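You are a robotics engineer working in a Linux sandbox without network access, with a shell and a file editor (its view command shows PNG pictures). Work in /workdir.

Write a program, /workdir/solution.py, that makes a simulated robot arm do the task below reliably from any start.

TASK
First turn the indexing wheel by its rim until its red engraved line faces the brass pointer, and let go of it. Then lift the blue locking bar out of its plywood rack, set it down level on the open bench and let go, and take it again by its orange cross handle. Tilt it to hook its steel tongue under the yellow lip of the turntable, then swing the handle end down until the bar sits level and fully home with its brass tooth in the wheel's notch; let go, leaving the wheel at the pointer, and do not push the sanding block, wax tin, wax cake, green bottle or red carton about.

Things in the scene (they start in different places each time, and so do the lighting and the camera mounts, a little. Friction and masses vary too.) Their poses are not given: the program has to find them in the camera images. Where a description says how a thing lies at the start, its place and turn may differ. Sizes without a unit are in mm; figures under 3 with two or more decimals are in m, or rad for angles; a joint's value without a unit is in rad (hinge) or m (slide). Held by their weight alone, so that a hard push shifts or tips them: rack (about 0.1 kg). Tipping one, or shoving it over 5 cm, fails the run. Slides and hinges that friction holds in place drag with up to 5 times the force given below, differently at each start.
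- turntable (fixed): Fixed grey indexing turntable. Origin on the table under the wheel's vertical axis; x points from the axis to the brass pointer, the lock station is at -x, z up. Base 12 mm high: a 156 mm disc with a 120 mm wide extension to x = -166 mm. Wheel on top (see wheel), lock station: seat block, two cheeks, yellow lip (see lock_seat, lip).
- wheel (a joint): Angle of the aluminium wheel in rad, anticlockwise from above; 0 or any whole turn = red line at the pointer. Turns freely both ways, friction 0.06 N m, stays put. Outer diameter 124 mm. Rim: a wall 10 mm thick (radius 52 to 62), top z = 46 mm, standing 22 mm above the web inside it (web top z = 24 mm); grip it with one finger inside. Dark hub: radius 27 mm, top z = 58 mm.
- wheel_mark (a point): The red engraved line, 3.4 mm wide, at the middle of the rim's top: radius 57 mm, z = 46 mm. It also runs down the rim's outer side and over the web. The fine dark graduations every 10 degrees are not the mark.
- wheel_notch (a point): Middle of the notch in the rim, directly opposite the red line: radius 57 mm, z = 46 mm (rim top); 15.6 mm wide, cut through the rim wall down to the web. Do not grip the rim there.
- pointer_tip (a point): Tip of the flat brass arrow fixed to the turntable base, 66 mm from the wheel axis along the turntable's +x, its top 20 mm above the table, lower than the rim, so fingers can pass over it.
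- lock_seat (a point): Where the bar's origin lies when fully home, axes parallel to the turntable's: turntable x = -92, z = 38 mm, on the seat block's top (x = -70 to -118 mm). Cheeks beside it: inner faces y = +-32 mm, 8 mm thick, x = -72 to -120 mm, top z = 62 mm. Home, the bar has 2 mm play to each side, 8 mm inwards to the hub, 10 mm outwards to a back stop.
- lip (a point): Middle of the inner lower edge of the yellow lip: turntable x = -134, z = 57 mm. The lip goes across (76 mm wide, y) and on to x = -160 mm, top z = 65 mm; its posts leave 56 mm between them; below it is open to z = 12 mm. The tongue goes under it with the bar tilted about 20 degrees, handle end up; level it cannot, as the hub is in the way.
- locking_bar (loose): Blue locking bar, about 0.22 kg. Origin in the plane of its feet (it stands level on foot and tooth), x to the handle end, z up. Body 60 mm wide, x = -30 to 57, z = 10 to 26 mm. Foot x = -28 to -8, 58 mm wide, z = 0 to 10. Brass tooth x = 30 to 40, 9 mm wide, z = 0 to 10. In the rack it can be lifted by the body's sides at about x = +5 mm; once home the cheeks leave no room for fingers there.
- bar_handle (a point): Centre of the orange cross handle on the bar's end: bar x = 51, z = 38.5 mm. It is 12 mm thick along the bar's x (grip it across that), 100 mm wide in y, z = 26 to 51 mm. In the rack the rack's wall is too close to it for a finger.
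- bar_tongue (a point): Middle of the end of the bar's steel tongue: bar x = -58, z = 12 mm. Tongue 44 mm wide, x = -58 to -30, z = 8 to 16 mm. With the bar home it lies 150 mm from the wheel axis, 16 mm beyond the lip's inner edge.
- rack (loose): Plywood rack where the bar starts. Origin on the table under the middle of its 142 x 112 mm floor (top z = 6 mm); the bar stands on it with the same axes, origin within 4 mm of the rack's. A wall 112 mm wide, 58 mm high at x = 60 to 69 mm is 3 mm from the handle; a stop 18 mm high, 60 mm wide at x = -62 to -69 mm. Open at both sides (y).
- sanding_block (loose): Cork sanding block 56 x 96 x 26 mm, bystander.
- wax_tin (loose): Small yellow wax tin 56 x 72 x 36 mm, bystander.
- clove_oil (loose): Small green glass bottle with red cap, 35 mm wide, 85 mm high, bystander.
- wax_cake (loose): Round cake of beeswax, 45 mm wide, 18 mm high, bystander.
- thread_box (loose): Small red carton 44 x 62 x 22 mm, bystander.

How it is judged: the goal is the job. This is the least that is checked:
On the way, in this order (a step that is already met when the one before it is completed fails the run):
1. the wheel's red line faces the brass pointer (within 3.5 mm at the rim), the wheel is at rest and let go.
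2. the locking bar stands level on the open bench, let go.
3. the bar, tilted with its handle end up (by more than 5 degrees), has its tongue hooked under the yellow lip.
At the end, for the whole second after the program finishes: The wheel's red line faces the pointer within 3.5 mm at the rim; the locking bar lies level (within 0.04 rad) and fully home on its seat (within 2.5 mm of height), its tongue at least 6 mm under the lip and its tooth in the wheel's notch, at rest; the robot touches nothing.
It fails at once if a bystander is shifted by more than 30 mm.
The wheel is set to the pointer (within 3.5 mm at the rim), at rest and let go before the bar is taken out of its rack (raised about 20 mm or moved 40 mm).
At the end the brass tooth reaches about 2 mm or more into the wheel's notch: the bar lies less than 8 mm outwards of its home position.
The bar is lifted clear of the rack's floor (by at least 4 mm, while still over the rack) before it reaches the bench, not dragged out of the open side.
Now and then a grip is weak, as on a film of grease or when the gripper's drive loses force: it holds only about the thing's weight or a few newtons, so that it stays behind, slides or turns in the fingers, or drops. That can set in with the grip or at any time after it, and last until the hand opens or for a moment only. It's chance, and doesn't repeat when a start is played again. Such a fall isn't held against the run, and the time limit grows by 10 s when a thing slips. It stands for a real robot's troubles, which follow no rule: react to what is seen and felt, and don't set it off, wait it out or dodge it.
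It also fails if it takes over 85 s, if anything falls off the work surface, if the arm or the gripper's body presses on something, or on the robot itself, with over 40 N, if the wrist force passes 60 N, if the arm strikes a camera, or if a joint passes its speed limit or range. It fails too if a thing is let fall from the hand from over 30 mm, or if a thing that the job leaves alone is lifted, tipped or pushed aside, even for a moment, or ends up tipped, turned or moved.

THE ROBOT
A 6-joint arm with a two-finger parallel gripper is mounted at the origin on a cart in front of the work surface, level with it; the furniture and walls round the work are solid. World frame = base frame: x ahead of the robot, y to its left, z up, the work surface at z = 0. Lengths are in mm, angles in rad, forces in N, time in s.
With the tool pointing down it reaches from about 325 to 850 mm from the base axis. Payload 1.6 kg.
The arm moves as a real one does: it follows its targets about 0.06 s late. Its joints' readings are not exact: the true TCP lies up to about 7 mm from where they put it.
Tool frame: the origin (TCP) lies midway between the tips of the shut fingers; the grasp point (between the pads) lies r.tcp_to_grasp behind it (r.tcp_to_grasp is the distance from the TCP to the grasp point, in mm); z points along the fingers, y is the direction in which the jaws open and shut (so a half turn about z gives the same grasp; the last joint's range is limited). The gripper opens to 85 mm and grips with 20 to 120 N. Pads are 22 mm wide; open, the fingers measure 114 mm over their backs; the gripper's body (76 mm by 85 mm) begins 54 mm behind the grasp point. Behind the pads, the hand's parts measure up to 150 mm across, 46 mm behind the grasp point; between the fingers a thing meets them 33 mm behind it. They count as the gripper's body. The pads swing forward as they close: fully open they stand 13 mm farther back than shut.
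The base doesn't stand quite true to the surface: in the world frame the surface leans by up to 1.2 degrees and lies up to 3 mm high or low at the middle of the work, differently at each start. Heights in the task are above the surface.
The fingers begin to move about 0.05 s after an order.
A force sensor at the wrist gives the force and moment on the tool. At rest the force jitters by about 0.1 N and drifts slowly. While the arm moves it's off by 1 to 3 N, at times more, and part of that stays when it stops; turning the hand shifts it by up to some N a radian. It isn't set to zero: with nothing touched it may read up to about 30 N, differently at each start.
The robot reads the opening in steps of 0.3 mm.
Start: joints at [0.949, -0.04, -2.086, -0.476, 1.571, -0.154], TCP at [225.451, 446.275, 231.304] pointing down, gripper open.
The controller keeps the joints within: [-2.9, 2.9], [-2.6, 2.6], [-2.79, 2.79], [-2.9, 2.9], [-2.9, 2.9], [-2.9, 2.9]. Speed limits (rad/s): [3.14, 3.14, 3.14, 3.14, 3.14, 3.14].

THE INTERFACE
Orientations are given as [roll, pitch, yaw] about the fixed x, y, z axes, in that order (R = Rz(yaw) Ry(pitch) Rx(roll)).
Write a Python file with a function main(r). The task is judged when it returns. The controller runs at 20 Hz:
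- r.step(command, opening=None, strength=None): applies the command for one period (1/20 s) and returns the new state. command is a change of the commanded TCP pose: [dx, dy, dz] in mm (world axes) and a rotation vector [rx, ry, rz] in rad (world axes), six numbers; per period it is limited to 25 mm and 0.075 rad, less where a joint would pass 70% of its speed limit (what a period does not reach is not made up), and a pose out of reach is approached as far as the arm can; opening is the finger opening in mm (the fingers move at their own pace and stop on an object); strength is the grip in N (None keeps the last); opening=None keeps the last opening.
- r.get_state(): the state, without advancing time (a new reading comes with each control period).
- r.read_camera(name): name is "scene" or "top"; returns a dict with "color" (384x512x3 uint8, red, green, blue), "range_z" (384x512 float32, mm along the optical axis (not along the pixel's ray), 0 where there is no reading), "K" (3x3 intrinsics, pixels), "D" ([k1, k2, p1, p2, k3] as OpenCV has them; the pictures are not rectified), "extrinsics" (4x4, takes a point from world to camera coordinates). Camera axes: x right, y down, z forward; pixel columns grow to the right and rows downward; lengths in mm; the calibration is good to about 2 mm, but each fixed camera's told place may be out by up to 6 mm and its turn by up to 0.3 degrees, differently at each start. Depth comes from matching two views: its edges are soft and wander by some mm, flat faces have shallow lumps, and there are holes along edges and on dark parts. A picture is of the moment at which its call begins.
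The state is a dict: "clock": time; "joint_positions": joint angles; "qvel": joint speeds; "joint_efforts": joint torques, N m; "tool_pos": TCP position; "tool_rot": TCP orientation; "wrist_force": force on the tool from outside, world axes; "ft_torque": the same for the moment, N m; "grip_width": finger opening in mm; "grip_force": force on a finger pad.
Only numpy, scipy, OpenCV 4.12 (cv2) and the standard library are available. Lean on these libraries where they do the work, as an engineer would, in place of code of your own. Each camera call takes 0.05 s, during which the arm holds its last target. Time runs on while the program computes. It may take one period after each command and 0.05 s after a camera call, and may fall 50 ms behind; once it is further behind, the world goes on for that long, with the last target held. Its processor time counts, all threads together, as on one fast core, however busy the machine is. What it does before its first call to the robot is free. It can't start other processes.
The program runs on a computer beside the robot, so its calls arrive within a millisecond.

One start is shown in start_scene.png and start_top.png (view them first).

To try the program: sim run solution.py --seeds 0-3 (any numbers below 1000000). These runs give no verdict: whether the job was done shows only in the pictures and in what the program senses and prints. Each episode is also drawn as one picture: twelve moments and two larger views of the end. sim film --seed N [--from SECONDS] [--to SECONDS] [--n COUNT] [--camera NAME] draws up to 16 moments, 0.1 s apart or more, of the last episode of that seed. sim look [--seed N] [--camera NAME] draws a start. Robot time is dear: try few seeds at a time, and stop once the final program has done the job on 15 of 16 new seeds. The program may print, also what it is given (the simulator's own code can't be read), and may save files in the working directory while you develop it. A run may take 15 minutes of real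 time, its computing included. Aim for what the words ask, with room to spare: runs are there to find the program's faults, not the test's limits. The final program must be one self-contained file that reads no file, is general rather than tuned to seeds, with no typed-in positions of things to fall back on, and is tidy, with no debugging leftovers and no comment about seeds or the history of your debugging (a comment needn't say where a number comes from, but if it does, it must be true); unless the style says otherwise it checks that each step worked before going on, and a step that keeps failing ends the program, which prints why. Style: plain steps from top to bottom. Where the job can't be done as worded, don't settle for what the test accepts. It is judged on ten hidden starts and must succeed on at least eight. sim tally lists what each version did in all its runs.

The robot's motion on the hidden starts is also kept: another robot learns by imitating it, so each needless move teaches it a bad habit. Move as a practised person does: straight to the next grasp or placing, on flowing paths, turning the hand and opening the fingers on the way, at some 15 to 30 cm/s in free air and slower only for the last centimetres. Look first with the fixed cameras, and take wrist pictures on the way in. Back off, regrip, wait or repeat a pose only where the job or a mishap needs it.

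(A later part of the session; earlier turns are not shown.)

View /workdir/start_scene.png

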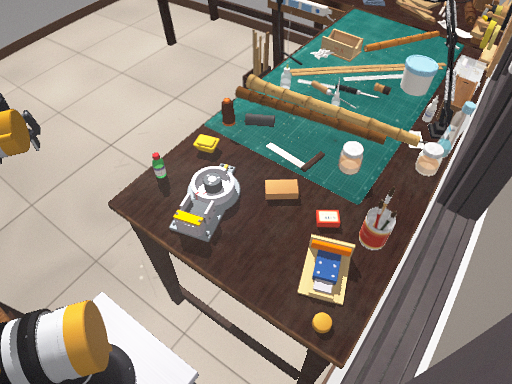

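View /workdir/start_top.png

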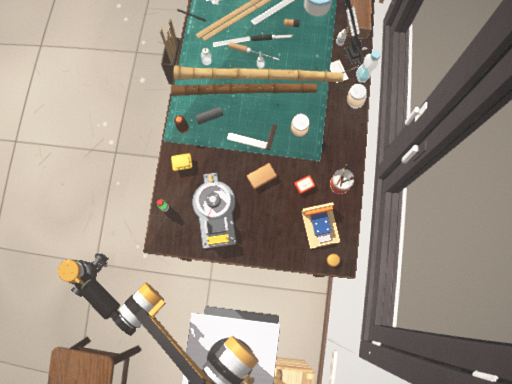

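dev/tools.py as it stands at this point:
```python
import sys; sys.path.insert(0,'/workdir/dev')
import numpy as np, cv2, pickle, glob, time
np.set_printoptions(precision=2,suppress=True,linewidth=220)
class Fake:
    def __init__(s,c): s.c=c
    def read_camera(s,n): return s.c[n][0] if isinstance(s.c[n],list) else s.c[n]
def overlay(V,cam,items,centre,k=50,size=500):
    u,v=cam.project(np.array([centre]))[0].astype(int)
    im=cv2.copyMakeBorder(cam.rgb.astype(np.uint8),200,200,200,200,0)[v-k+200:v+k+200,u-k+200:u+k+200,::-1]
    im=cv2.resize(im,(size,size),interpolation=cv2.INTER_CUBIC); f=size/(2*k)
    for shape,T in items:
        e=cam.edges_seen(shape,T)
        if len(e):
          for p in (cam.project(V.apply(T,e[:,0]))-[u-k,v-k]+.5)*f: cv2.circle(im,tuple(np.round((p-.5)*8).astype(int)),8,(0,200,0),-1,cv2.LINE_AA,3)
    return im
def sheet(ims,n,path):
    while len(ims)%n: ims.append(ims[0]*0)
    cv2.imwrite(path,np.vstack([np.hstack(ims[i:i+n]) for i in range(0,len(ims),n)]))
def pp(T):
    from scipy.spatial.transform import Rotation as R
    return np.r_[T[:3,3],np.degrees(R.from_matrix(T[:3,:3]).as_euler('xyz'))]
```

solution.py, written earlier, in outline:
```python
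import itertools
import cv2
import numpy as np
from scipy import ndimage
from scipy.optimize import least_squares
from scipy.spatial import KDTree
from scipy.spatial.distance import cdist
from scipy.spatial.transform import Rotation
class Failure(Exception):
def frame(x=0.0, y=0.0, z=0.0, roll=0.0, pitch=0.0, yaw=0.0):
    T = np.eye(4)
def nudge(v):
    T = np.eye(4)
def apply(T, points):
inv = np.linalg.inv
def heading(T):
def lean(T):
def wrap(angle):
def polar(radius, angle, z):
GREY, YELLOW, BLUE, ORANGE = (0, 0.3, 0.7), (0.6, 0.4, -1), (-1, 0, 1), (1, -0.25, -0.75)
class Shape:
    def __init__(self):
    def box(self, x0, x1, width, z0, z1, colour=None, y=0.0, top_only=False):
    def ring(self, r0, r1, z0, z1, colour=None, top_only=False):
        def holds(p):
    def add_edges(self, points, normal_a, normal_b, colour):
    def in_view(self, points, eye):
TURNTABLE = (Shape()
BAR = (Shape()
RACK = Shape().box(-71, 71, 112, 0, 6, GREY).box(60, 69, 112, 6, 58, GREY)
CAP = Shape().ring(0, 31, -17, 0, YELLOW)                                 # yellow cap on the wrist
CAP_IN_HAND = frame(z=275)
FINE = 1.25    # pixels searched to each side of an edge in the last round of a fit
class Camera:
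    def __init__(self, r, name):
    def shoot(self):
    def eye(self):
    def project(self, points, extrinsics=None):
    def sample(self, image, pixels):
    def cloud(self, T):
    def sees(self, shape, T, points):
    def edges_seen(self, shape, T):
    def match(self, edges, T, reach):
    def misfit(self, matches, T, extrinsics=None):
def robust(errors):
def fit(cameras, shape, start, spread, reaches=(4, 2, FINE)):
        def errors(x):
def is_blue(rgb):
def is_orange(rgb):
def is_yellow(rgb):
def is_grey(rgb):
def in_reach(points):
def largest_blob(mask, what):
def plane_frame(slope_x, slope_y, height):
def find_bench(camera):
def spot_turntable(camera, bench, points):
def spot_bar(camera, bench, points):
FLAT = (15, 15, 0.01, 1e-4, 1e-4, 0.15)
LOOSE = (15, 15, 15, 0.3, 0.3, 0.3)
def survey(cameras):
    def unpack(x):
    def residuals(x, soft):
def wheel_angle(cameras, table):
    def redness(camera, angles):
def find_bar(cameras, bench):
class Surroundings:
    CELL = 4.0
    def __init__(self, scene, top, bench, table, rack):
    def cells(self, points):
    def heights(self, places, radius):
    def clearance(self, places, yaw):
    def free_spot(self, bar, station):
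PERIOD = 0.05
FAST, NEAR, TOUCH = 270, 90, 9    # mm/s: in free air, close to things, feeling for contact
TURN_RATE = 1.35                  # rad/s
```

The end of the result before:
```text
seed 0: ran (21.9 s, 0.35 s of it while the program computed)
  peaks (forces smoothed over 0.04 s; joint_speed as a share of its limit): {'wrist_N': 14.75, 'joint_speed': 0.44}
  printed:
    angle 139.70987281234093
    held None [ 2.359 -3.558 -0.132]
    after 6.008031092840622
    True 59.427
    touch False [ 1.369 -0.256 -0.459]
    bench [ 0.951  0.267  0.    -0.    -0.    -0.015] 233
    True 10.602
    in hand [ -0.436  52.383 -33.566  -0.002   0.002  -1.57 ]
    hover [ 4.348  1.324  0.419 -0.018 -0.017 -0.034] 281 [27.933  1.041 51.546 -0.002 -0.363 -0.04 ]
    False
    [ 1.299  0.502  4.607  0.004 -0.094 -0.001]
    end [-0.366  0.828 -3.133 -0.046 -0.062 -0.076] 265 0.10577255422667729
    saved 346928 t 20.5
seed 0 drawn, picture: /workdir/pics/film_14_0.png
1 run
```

View /workdir/pics/film_14_0.png

```bash
cd /workdir; cat > dev/show.py <<'E'
import sys; sys.path.insert(0,'/workdir/dev'); sys.path.insert(0,'/workdir')
from tools import *
import solution as V
def load(key):
    log,pics=pickle.load(open(f'/workdir/data/run_{key}.pkl','rb'))
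    class R:
        cur={}
        def read_camera(s,n): return s.cur[n]
    r=R(); r.cur={p[0]:p[2] for p in pics[:2]}
    sc=V.Scene(r)
    def goto(i):
        r.cur={p[0]:p[2] for p in pics[2*i:2*i+2]}; sc.look(); st=pics[2*i][1]
        return V.frame(*(pics[2*i][3] if pics[2*i][3] is not None else np.zeros(3)))@V.frame(*st['tool_pos'],*st['tool_rot'])@V.FLIP
    return log,pics,sc,goto
if __name__=='__main__':
    log,pics,sc,goto=load(sys.argv[1]); t0,t1=float(sys.argv[2]),float(sys.argv[3]); k=int(sys.argv[4]) if len(sys.argv)>4 else 1
    cmd=V.frame(*pics[0][1]['tool_pos'])[:3,3]
    for i,(st,c,o,off) in enumerate(log):
        cmd=cmd+c[:3]
        if t0<=st['clock']<=t1 and i%k==0:
            H=V.inv(sc.table)@V.frame(*off)@V.frame(*st['tool_pos'],*st['tool_rot'])@V.FLIP; p=pp(H); m=st['ft_torque']
            print(f"{st['clock']:.2f}",p,f"r{np.hypot(*p[:2]):.1f} a{np.degrees(np.arctan2(p[1],p[0])):.1f}",'e',st['tool_pos']-cmd,'F',st['wrist_force'].round(1),'M',m,f"w{st['grip_width']:.1f} g{st['grip_force']:.0f}",off)
E
python3 dev/show.py 346928 3.0 8.2
```

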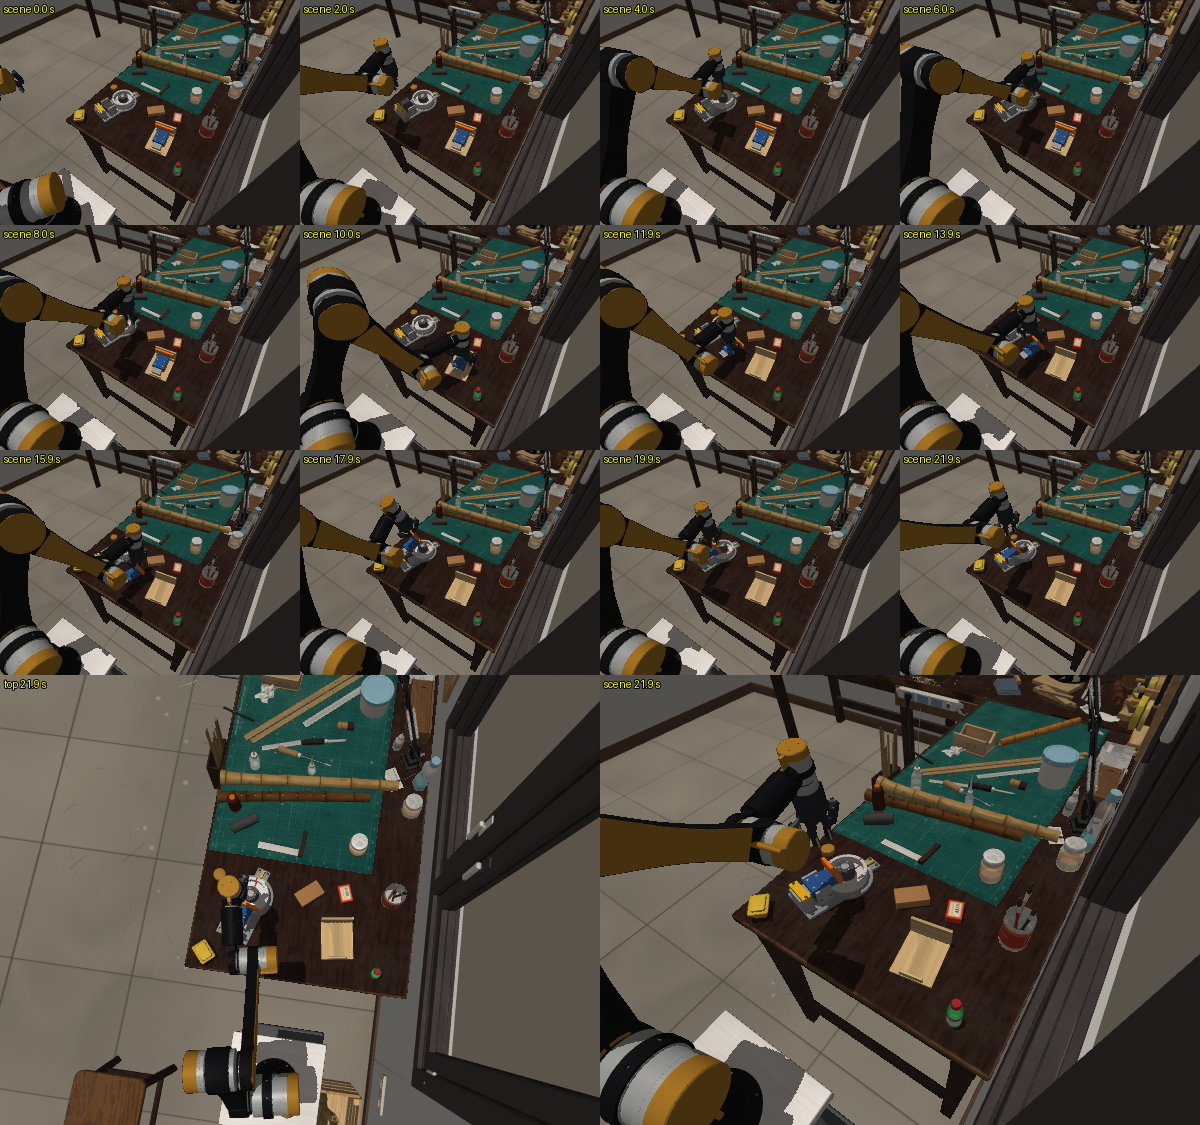

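```text
3.00 [ 27.52  49.5   77.84  -0.04  -0.1  155.02] r56.6 a60.9 e [0.99 0.31 2.52] F [-1.2  2.8 -8.9] M [ 0.16 -0.04 -0.04] w24.0 g0 [ 2.29 -3.25 -0.14]
3.05 [ 27.94  49.7   76.64  -0.1   -0.05 155.02] r57.0 a60.7 e [1.69 0.02 4.1 ] F [-0.9  3.3 -8.3] M [ 0.17 -0.04 -0.03] w24.0 g0 [ 2.29 -3.25 -0.14]
3.10 [ 28.36  50.02  74.57  -0.18   0.   155.02] r57.5 a60.4 e [ 2.5  -0.28  5.75] F [-0.1  4.3 -8.1] M [ 0.15 -0.05 -0.03] w24.0 g0 [ 2.29 -3.25 -0.14]
3.15 [ 28.08  50.23  70.94  -0.18   0.01 154.99] r57.5 a60.8 e [ 2.65 -0.52  6.42] F [-0.5  3.5 -9.1] M [ 0.15 -0.05 -0.03] w24.0 g0 [ 2.29 -3.25 -0.14]
3.20 [ 27.32  50.39  66.29  -0.14  -0.03 154.97] r57.3 a61.5 e [ 2.35 -0.67  6.1 ] F [-1.3  3.  -9.1] M [ 0.15 -0.03 -0.03] w24.0 g0 [ 2.29 -3.25 -0.14]
3.25 [ 26.49  50.6   61.51  -0.09  -0.08 154.96] r57.1 a62.4 e [ 1.93 -0.66  5.27] F [-0.8  3.3 -8.9] M [ 0.15 -0.03 -0.03] w24.0 g0 [ 2.29 -3.25 -0.14]
3.30 [ 25.78  50.83  57.18  -0.06  -0.11 154.96] r57.0 a63.1 e [ 1.56 -0.56  4.22] F [-0.9  3.3 -9.7] M [ 0.16 -0.03 -0.03] w24.0 g0 [ 2.29 -3.25 -0.14]
3.35 [ 25.26  51.04  53.63  -0.04  -0.13 154.95] r56.9 a63.7 e [ 1.27 -0.41  3.16] F [-1.3  2.8 -9.3] M [ 0.15 -0.03 -0.04] w24.0 g0 [ 2.29 -3.25 -0.14]
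3.40 [ 24.96  51.2   50.98  -0.03  -0.14 154.95] r57.0 a64.0 e [ 1.09 -0.24  2.32] F [-1.4  3.3 -9.1] M [ 0.15 -0.02 -0.03] w24.0 g0 [ 2.29 -3.25 -0.14]
3.45 [ 24.86  51.32  49.14  -0.04  -0.13 154.95] r57.0 a64.2 e [ 1.05 -0.11  1.86] F [-1.3  3.6 -9. ] M [ 0.16 -0.02 -0.02] w24.0 g0 [ 2.29 -3.25 -0.14]
3.50 [ 24.89  51.41  47.8   -0.06  -0.12 154.95] r57.1 a64.2 e [ 1.1  -0.03  1.85] F [-0.8  4.  -9.5] M [ 0.17 -0.03 -0.03] w24.0 g0 [ 2.29 -3.25 -0.14]
3.55 [ 24.96  51.47  46.58  -0.08  -0.1  154.94] r57.2 a64.1 e [ 1.19 -0.    2.22] F [-0.8  3.3 -9.3] M [ 0.16 -0.03 -0.04] w24.0 g0 [ 2.29 -3.25 -0.14]
3.60 [ 25.02  51.52  45.11  -0.1   -0.09 154.94] r57.3 a64.1 e [1.27 0.02 2.82] F [-1.4  3.9 -9.5] M [ 0.16 -0.04 -0.04] w24.0 g0 [ 2.29 -3.25 -0.14]
3.65 [ 25.03  51.54  43.14  -0.11  -0.09 154.94] r57.3 a64.1 e [1.28 0.03 3.29] F [-1.3  3.6 -9.3] M [ 0.16 -0.03 -0.03] w24.0 g0 [ 2.29 -3.25 -0.14]
3.70 [ 24.95  51.5   40.71  -0.09  -0.1  154.94] r57.2 a64.1 e [1.19 0.01 3.27] F [-1.1  3.4 -8.9] M [ 0.16 -0.03 -0.03] w24.0 g0 [ 2.29 -3.25 -0.14]
3.75 [ 24.81  51.42  38.21  -0.07  -0.12 154.94] r57.1 a64.2 e [ 1.03 -0.01  2.65] F [-1.   3.7 -9.7] M [ 0.16 -0.04 -0.03] w24.0 g0 [ 2.29 -3.25 -0.14]
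3.80 [ 24.67  51.34  36.13  -0.05  -0.14 154.93] r57.0 a64.3 e [ 0.87 -0.04  1.67] F [-0.8  3.4 -9.3] M [ 0.16 -0.03 -0.04] w24.0 g0 [ 2.29 -3.25 -0.14]
3.85 [ 24.61  51.31  34.85  -0.04  -0.14 154.93] r56.9 a64.4 e [ 0.8  -0.04  0.81] F [-0.8  3.5 -9.4] M [ 0.16 -0.02 -0.03] w24.0 g0 [ 2.29 -3.25 -0.14]
3.90 [ 24.65  51.33  34.37  -0.05  -0.14 154.93] r56.9 a64.4 e [ 0.85 -0.02  0.4 ] F [-0.9  3.3 -9.6] M [ 0.15 -0.03 -0.03] w24.0 g0 [ 2.29 -3.25 -0.14]
3.95 [ 24.71  51.39  34.34  -0.06  -0.13 154.93] r57.0 a64.3 e [0.92 0.02 0.38] F [-1.   3.7 -9.2] M [ 0.15 -0.03 -0.04] w24.0 g0 [ 2.29 -3.25 -0.14]
4.00 [ 24.74  51.41  34.38  -0.07  -0.12 154.93] r57.1 a64.3 e [0.96 0.03 0.41] F [-1.3  3.7 -9.3] M [ 0.15 -0.04 -0.03] w20.4 g0 [ 2.29 -3.25 -0.14]
4.05 [ 24.74  51.41  34.38  -0.07  -0.12 154.93] r57.1 a64.3 e [0.96 0.03 0.42] F [-1.   3.5 -9.3] M [ 0.15 -0.03 -0.03] w18.1 g0 [ 2.29 -3.25 -0.14]
4.10 [ 24.73  51.42  34.38  -0.07  -0.12 154.93] r57.1 a64.3 e [0.96 0.04 0.42] F [-1.1  3.5 -9.1] M [ 0.16 -0.03 -0.03] w16.5 g0 [ 2.3  -3.25 -0.14]
4.15 [ 24.73  51.42  34.37  -0.07  -0.12 154.93] r57.1 a64.3 e [0.95 0.04 0.41] F [-1.3  3.8 -9.1] M [ 0.15 -0.03 -0.03] w14.5 g0 [ 2.3  -3.25 -0.14]
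4.20 [ 24.73  51.43  34.38  -0.07  -0.12 154.93] r57.1 a64.3 e [0.95 0.05 0.41] F [-1.   3.6 -9. ] M [ 0.16 -0.03 -0.03] w12.8 g0 [ 2.3  -3.25 -0.14]
4.25 [ 24.76  51.03  34.2   -0.06  -0.16 154.72] r56.7 a64.1 e [ 0.87 -0.33  0.23] F [-7.8  1.9 -4.1] M [-0.09  1.26 -0.09] w10.9 g4 [ 2.3  -3.25 -0.14]
4.30 [ 24.84  51.25  34.28  -0.08  -0.17 154.7 ] r57.0 a64.1 e [ 1.01 -0.15  0.31] F [-8.9  1.9 -1.6] M [-0.16  1.5  -0.19] w9.8 g26 [ 2.4  -3.13 -0.14]
4.35 [ 24.9   51.42  34.27  -0.04  -0.11 154.72] r57.1 a64.2 e [ 1.12 -0.01  0.31] F [-7.1  1.3 -2.4] M [-0.27  1.14 -0.21] w9.8 g26 [ 2.54 -2.98 -0.14]
4.40 [ 24.96  51.59  34.28  -0.07  -0.11 154.72] r57.3 a64.2 e [1.22 0.14 0.32] F [-6.5  0.9 -2. ] M [-0.43  0.95 -0.21] w9.8 g26 [ 2.65 -2.85 -0.13]
4.45 [ 25.03  51.73  34.26  -0.08  -0.11 154.72] r57.5 a64.2 e [1.33 0.25 0.3 ] F [-5.8  1.9 -1.9] M [-0.24  0.88 -0.21] w9.8 g26 [ 2.77 -2.72 -0.13]
4.50 [ 24.79  51.22  34.27  -0.09  -0.1  154.72] r56.9 a64.2 e [1.33 0.34 0.3 ] F [-5.4  2.1 -1.6] M [-0.17  0.82 -0.21] w9.8 g26 [ 2.39 -3.13 -0.13]
4.55 [ 24.74  51.12  34.27  -0.1   -0.1  154.65] r56.8 a64.2 e [1.16 0.57 0.31] F [-5.2  2.2 -1.8] M [-0.2  0.8 -0.2] w9.8 g26 [ 2.31 -3.22 -0.13]
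4.60 [ 24.71  51.08  34.27  -0.1   -0.1  154.34] r56.7 a64.2 e [0.68 1.09 0.31] F [-4.9  2.3 -2. ] M [-0.17  0.74 -0.14] w9.8 g25 [ 2.28 -3.25 -0.13]
4.65 [ 24.71  51.05  34.28  -0.1   -0.1  153.67] r56.7 a64.2 e [-0.21  2.    0.34] F [-4.5  3.1 -2.6] M [-0.03  0.66 -0.01] w9.8 g25 [ 2.25 -3.28 -0.13]
4.70 [ 25.08  50.84  34.31  -0.14  -0.16 152.58] r56.7 a63.7 e [-1.23  3.09  0.38] F [-4.5  2.9 -5.1] M [0.05 0.51 0.13] w9.8 g24 [ 2.23 -3.3  -0.13]
4.75 [ 26.45  50.08  34.34  -0.15  -0.16 150.69] r56.6 a62.2 e [-1.79  3.83  0.42] F [-2.7  2.9 -5.9] M [0.11 0.16 0.2 ] w9.8 g25 [ 2.21 -3.32 -0.13]
4.80 [ 28.43  48.91  34.33  -0.15  -0.17 148.22] r56.6 a59.8 e [-2.07  4.37  0.43] F [-1.5  3.9 -8.2] M [ 0.16 -0.02  0.21] w9.8 g25 [ 2.19 -3.33 -0.13]
4.85 [ 30.77  47.42  34.34  -0.16  -0.17 145.32] r56.5 a57.0 e [-2.12  4.75  0.44] F [-0.2  3.7 -8.5] M [ 0.19 -0.13  0.23] w9.8 g25 [ 2.16 -3.33 -0.13]
4.90 [ 33.25  45.65  34.35  -0.16  -0.18 142.17] r56.5 a53.9 e [-2.    4.97  0.45] F [ 0.9  4.1 -7.8] M [ 0.2  -0.24  0.23] w9.8 g25 [ 2.13 -3.32 -0.13]
4.95 [ 35.72  43.69  34.35  -0.17  -0.19 138.91] r56.4 a50.7 e [-1.81  5.08  0.46] F [ 1.3  5.3 -8.5] M [ 0.22 -0.33  0.24] w9.8 g25 [ 2.1  -3.31 -0.13]
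5.00 [ 38.1   41.56  34.37  -0.17  -0.19 135.62] r56.4 a47.5 e [-1.59  5.15  0.47] F [ 2.2  4.5 -8.6] M [ 0.21 -0.4   0.23] w9.8 g25 [ 2.07 -3.29 -0.13]
5.05 [ 40.37  39.29  34.38  -0.17  -0.19 132.33] r56.3 a44.2 e [-1.37  5.19  0.48] F [ 1.7  4.9 -9.3] M [ 0.21 -0.48  0.23] w9.8 g25 [ 2.05 -3.28 -0.13]
5.10 [ 42.54  36.87  34.39  -0.16  -0.18 129.03] r56.3 a40.9 e [-1.13  5.2   0.49] F [  1.    5.9 -10.5] M [ 0.21 -0.54  0.23] w9.8 g25 [ 2.03 -3.27 -0.13]
5.15 [ 44.57  34.32  34.4   -0.16  -0.17 125.74] r56.2 a37.6 e [-0.9  5.2  0.5] F [  0.5   5.  -10.9] M [ 0.23 -0.58  0.21] w9.8 g25 [ 2.03 -3.26 -0.13]
5.20 [ 46.46  31.63  34.41  -0.16  -0.15 122.44] r56.2 a34.2 e [-0.66  5.17  0.52] F [  3.3   4.5 -10.3] M [ 0.24 -0.67  0.21] w9.8 g25 [ 2.03 -3.26 -0.13]
5.25 [ 48.23  28.85  34.42  -0.15  -0.14 119.14] r56.2 a30.9 e [-0.41  5.13  0.52] F [ 2.5  3.9 -8.5] M [ 0.2  -0.5   0.19] w9.8 g25 [ 2.04 -3.27 -0.13]
5.30 [ 49.88  26.08  34.38  -0.13  -0.14 115.85] r56.3 a27.6 e [-0.05  5.19  0.49] F [-3.8  3.5 -6.3] M [-0.14  0.9   0.24] w9.8 g25 [ 2.06 -3.29 -0.13]
5.35 [ 51.39  23.24  34.25  -0.1   -0.14 112.56] r56.4 a24.3 e [0.44 5.36 0.36] F [-8.9  3.5  5. ] M [-0.25  1.81  0.29] w9.8 g27 [ 2.14 -3.37 -0.13]
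5.40 [ 52.68  20.26  34.28  -0.1   -0.15 109.28] r56.4 a21.0 e [0.96 5.48 0.39] F [-8.6  4.7  1.5] M [-0.22  1.54  0.31] w9.8 g27 [ 2.24 -3.48 -0.13]
5.45 [ 53.77  17.14  34.33  -0.13  -0.16 105.98] r56.4 a17.7 e [1.4  5.47 0.44] F [-4.2  4.   0.9] M [-0.15  0.8   0.28] w9.8 g27 [ 2.31 -3.55 -0.13]
5.50 [ 54.66  13.97  34.37  -0.15  -0.17 102.68] r56.4 a14.3 e [1.75 5.37 0.48] F [-2.   3.6 -0.9] M [-0.12  0.32  0.29] w9.8 g27 [ 2.34 -3.59 -0.13]
5.55 [55.36 10.78 34.4  -0.17 -0.18 99.38] r56.4 a11.0 e [2.04 5.26 0.5 ] F [ 0.4  5.  -0.2] M [-0.11  0.06  0.27] w9.8 g26 [ 2.35 -3.6  -0.13]
5.60 [55.88  7.57 34.42 -0.17 -0.19 96.07] r56.4 a7.7 e [2.3  5.14 0.51] F [ 0.9  4.6 -1.3] M [-0.14 -0.03  0.27] w9.8 g26 [ 2.35 -3.6  -0.13]
5.65 [56.21  4.36 34.44 -0.18 -0.21 92.77] r56.4 a4.4 e [2.55 5.02 0.54] F [ 0.8  4.6 -1.1] M [-0.17 -0.07  0.28] w9.8 g27 [ 2.35 -3.6  -0.13]
5.70 [56.35  1.11 34.46 -0.17 -0.22 89.47] r56.4 a1.1 e [2.79 4.86 0.56] F [ 1.6  4.  -0.9] M [-0.17 -0.05  0.28] w9.8 g27 [ 2.35 -3.6  -0.13]
5.75 [56.32 -2.15 34.48 -0.16 -0.23 86.16] r56.4 a-2.2 e [3.03 4.68 0.57] F [ 2.1  3.6 -1. ] M [-0.17 -0.05  0.28] w9.8 g27 [ 2.35 -3.6  -0.13]
5.80 [56.09 -5.4  34.51 -0.16 -0.23 82.86] r56.4 a-5.5 e [3.25 4.5  0.59] F [ 2.8  4.2 -1.2] M [-0.19 -0.03  0.28] w9.8 g27 [ 2.35 -3.61 -0.13]
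5.85 [55.67 -8.62 34.52 -0.16 -0.24 79.56] r56.3 a-8.8 e [3.47 4.32 0.61] F [ 2.6  3.8 -1.8] M [-0.2  -0.05  0.28] w9.8 g27 [ 2.35 -3.61 -0.13]
5.90 [ 55.08 -11.82  34.55  -0.16  -0.24  76.26] r56.3 a-12.1 e [3.68 4.1  0.63] F [ 2.4  2.7 -0.2] M [-0.21 -0.01  0.28] w9.8 g27 [ 2.36 -3.61 -0.13]
5.95 [ 54.31 -14.97  34.58  -0.15  -0.25  72.96] r56.3 a-15.4 e [3.89 3.89 0.66] F [ 3.9  4.2 -0.3] M [-0.22 -0.    0.28] w9.8 g27 [ 2.36 -3.61 -0.13]
6.00 [ 53.35 -18.07  34.61  -0.15  -0.25  69.65] r56.3 a-18.7 e [4.09 3.68 0.69] F [3.8 5.  0. ] M [-0.22  0.02  0.29] w9.8 g27 [ 2.36 -3.62 -0.13]
6.05 [ 52.22 -21.12  34.63  -0.14  -0.26  66.35] r56.3 a-22.0 e [4.28 3.44 0.7 ] F [ 2.7  4.1 -0.6] M [-0.24  0.05  0.3 ] w9.8 g27 [ 2.36 -3.62 -0.13]
6.10 [ 50.92 -24.08  34.65  -0.14  -0.26  63.05] r56.3 a-25.3 e [4.45 3.21 0.72] F [ 3.2  4.7 -0.2] M [-0.24  0.07  0.3 ] w9.8 g27 [ 2.36 -3.62 -0.13]
6.15 [ 49.45 -26.96  34.68  -0.13  -0.27  59.75] r56.3 a-28.6 e [4.62 2.96 0.75] F [2.2 4.1 0.1] M [-0.27  0.09  0.32] w9.8 g27 [ 2.36 -3.62 -0.13]
6.20 [ 47.83 -29.76  34.7   -0.13  -0.27  56.45] r56.3 a-31.9 e [4.78 2.7  0.76] F [2.4 3.5 0.2] M [-0.29  0.14  0.32] w9.8 g27 [ 2.36 -3.63 -0.13]
6.25 [ 46.04 -32.44  34.73  -0.12  -0.27  53.14] r56.3 a-35.2 e [4.93 2.44 0.78] F [1.7 3.  0.1] M [-0.3   0.17  0.33] w9.8 g27 [ 2.36 -3.63 -0.13]
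6.30 [ 44.11 -35.03  34.76  -0.11  -0.28  49.84] r56.3 a-38.5 e [5.07 2.17 0.81] F [1.5 2.  0.2] M [-0.31  0.21  0.34] w9.8 g28 [ 2.36 -3.63 -0.13]
6.35 [ 42.04 -37.5   34.78  -0.11  -0.28  46.54] r56.3 a-41.7 e [5.19 1.89 0.83] F [2.1 2.8 1. ] M [-0.34  0.23  0.36] w9.8 g28 [ 2.36 -3.63 -0.13]
6.40 [ 39.84 -39.84  34.8   -0.1   -0.28  43.24] r56.3 a-45.0 e [5.31 1.61 0.85] F [ 2.2  3.  -0.4] M [-0.35  0.28  0.36] w9.8 g28 [ 2.36 -3.63 -0.13]
6.45 [ 37.51 -42.04  34.83  -0.09  -0.29  39.94] r56.3 a-48.3 e [5.41 1.33 0.87] F [2.4 3.2 0.3] M [-0.36  0.32  0.38] w9.8 g28 [ 2.36 -3.63 -0.13]
6.50 [ 35.06 -44.1   34.86  -0.1   -0.29  36.64] r56.3 a-51.5 e [5.5  1.05 0.9 ] F [1.1 1.8 0.2] M [-0.47  0.35  0.39] w9.8 g28 [ 2.36 -3.63 -0.13]
6.55 [ 32.49 -46.02  34.88  -0.1   -0.29  33.34] r56.3 a-54.8 e [5.58 0.77 0.92] F [1.1 0.3 0.6] M [-0.55  0.39  0.4 ] w9.8 g29 [ 2.36 -3.62 -0.13]
6.60 [ 29.84 -47.79  34.9   -0.1   -0.29  30.06] r56.3 a-58.0 e [5.61 0.48 0.93] F [1.9 0.5 0.9] M [-0.6   0.41  0.42] w9.8 g29 [ 2.36 -3.62 -0.13]
6.65 [ 27.13 -49.38  34.92  -0.1   -0.29  26.83] r56.3 a-61.2 e [5.53 0.19 0.95] F [3.2 0.3 1.3] M [-0.67  0.47  0.42] w9.8 g29 [ 2.36 -3.61 -0.13]
6.70 [ 24.49 -50.74  34.95  -0.1   -0.29  23.77] r56.3 a-64.2 e [ 5.25 -0.08  0.97] F [ 3.8 -0.   2.8] M [-0.71  0.53  0.43] w9.8 g30 [ 2.36 -3.6  -0.13]
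6.75 [ 22.08 -51.84  34.97  -0.1   -0.29  21.06] r56.3 a-66.9 e [ 4.77 -0.3   0.98] F [ 1.9 -0.5  2.4] M [-0.77  0.6   0.44] w9.8 g30 [ 2.36 -3.6  -0.13]
6.80 [ 20.06 -52.66  34.98  -0.1   -0.29  18.85] r56.3 a-69.1 e [ 4.14 -0.43  1.  ] F [ 1.2 -0.8  2.3] M [-0.8   0.67  0.44] w9.8 g30 [ 2.36 -3.59 -0.13]
6.85 [ 18.56 -53.2   34.99  -0.09  -0.29  17.23] r56.3 a-70.8 e [ 3.48 -0.48  1.  ] F [ 2.2 -0.5  3.4] M [-0.76  0.71  0.45] w9.8 g30 [ 2.36 -3.58 -0.13]
6.90 [ 17.6  -53.54  34.99  -0.09  -0.29  16.19] r56.4 a-71.8 e [ 2.92 -0.5   1.01] F [0.8 0.  3.8] M [-0.66  0.74  0.45] w9.8 g30 [ 2.36 -3.57 -0.13]
6.95 [ 17.09 -53.71  35.    -0.08  -0.29  15.63] r56.4 a-72.3 e [ 2.53 -0.48  1.01] F [1.  0.6 3.2] M [-0.6   0.76  0.45] w9.8 g30 [ 2.36 -3.56 -0.13]
7.00 [ 16.88 -53.77  35.    -0.08  -0.29  15.38] r56.4 a-72.6 e [ 2.34 -0.46  1.02] F [1.  0.9 3. ] M [-0.57  0.78  0.46] w9.8 g30 [ 2.36 -3.56 -0.13]
7.05 [ 16.82 -53.79  35.    -0.08  -0.29  15.3 ] r56.4 a-72.6 e [ 2.28 -0.46  1.02] F [1.1 0.5 3. ] M [-0.55  0.78  0.47] w9.8 g30 [ 2.36 -3.56 -0.13]
7.20 [ 16.81 -53.8   35.    -0.08  -0.29  15.27] r56.4 a-72.6 e [ 2.26 -0.46  1.01] F [1.  0.9 2.8] M [-0.55  0.81  0.47] w9.8 g30 [ 2.36 -3.56 -0.13]
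7.25 [ 15.86 -53.18  34.39   0.11  -0.18  15.2 ] r55.5 a-73.4 e [1.54 0.42 0.42] F [  4.7   3.2 -10.1] M [ 0.01 -0.1  -0.05] w15.6 g0 [ 2.36 -3.56 -0.13]
7.30 [ 15.47 -52.86  34.24   0.05  -0.17  15.26] r55.1 a-73.7 e [1.25 0.84 0.28] F [ 5.6  2.9 -9.3] M [-0.   -0.15 -0.05] w22.9 g0 [ 2.36 -3.56 -0.13]
7.35 [ 15.   -52.24  34.13   0.06  -0.15  15.32] r54.4 a-74.0 e [ 0.98  1.56 -0.1 ] F [ 6.   3.2 -8.4] M [ 0.01 -0.14 -0.04] w24.0 g0 [ 2.36 -3.56 -0.13]
7.40 [ 14.88 -52.82  33.92  -0.06  -0.08  15.31] r54.9 a-74.3 e [ 0.7   1.05 -1.53] F [ 5.6  3.1 -9. ] M [ 0.02 -0.16 -0.05] w24.0 g0 [ 2.36 -3.56 -0.13]
7.45 [ 14.42 -52.93  34.57  -0.06   0.02  15.31] r54.9 a-74.8 e [ 0.23  1.07 -3.69] F [ 5.4  3.4 -9.9] M [-0.02 -0.15 -0.04] w24.0 g0 [ 2.36 -3.56 -0.13]
7.50 [ 14.14 -53.04  37.07  -0.07   0.07  15.31] r54.9 a-75.1 e [-0.07  1.01 -5.88] F [ 5.5  3.2 -9.8] M [ 0.02 -0.16 -0.05] w24.0 g0 [ 2.36 -3.56 -0.13]
7.55 [ 13.84 -53.19  41.4   -0.08   0.1   15.3 ] r55.0 a-75.4 e [-0.4   0.89 -7.63] F [ 6.3  3.3 -9.9] M [ 0.01 -0.16 -0.04] w24.0 g0 [ 2.36 -3.56 -0.13]
7.60 [ 13.58 -53.32  47.13  -0.08   0.12  15.29] r55.0 a-75.7 e [-0.69  0.75 -8.17] F [  5.4   3.3 -10.2] M [ 0.01 -0.15 -0.05] w24.0 g0 [ 2.36 -3.56 -0.13]
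7.65 [ 13.9  -53.2   53.67  -0.07   0.04  15.28] r55.0 a-75.4 e [-0.34  0.67 -6.74] F [ 4.7  2.5 -9.1] M [ 0.   -0.16 -0.05] w24.0 g0 [ 2.36 -3.56 -0.13]
7.70 [ 14.48 -52.99  59.59  -0.06  -0.07  15.28] r54.9 a-74.7 e [ 0.28  0.62 -4.14] F [ 5.5  3.5 -8.9] M [ 0.01 -0.15 -0.05] w24.0 g0 [ 2.36 -3.56 -0.13]
7.75 [ 14.92 -52.87  63.68  -0.05  -0.15  15.27] r54.9 a-74.2 e [ 0.73  0.54 -1.69] F [ 5.   3.3 -8. ] M [ 0.01 -0.16 -0.05] w24.0 g0 [ 2.36 -3.56 -0.13]
7.80 [ 15.04 -52.9   65.72  -0.05  -0.16  15.25] r55.0 a-74.1 e [ 0.84  0.45 -0.18] F [ 6.   3.5 -8.4] M [ 0.   -0.17 -0.05] w24.0 g0 [ 2.36 -3.56 -0.13]
7.85 [ 14.96 -53.02  66.28  -0.06  -0.12  15.24] r55.1 a-74.2 e [0.73 0.35 0.32] F [ 5.7  3.  -8.8] M [ 0.01 -0.16 -0.05] w24.0 g0 [ 2.36 -3.56 -0.13]
7.90 [ 14.81 -53.2   66.24  -0.07  -0.07  15.23] r55.2 a-74.4 e [ 0.53  0.22 -0.23] F [ 5.5  3.3 -9.2] M [ 0.   -0.16 -0.05] w24.0 g0 [ 2.36 -3.56 -0.13]
7.95 [ 14.59 -53.41  66.49  -0.07  -0.01  15.22] r55.4 a-74.7 e [ 0.36  0.35 -1.84] F [ 5.5  3.2 -9.5] M [ 0.01 -0.14 -0.04] w29.9 g0 [ 2.36 -3.56 -0.13]
8.00 [ 14.4  -53.72  68.1   -0.03   0.03  15.18] r55.6 a-75.0 e [ 0.63  1.48 -3.72] F [  4.9   3.  -10.1] M [ 0.02 -0.15 -0.04] w37.4 g0 [ 2.36 -3.56 -0.13]
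8.05 [ 14.73 -54.52  71.93   0.1   -0.05  15.27] r56.5 a-74.9 e [ 2.13  4.19 -4.21] F [  5.6   5.3 -10.6] M [ 0.14 -0.17 -0.05] w44.6 g0 [ 2.36 -3.56 -0.13]
8.10 [ 15.39 -57.94  77.15   0.09  -0.23  15.46] r59.9 a-75.1 e [ 4.32  7.22 -2.87] F [ 6.3  4.4 -7.9] M [ 0.09 -0.19 -0.04] w52.2 g0 [ 2.36 -3.56 -0.13]
8.15 [ 15.25 -64.54  81.52   0.07  -0.32  15.74] r66.3 a-76.7 e [ 5.93 10.32 -0.86] F [ 4.7  3.4 -8.5] M [ 0.08 -0.19 -0.05] w59.4 g0 [ 2.36 -3.56 -0.13]
8.20 [ 14.49 -74.24  84.11   0.06  -0.3   16.09] r75.6 a-79.0 e [ 6.85 12.69  1.14] F [ 4.7  4.7 -7.8] M [ 0.07 -0.17 -0.04] w66.7 g0 [ 2.36 -3.56 -0.13]
```

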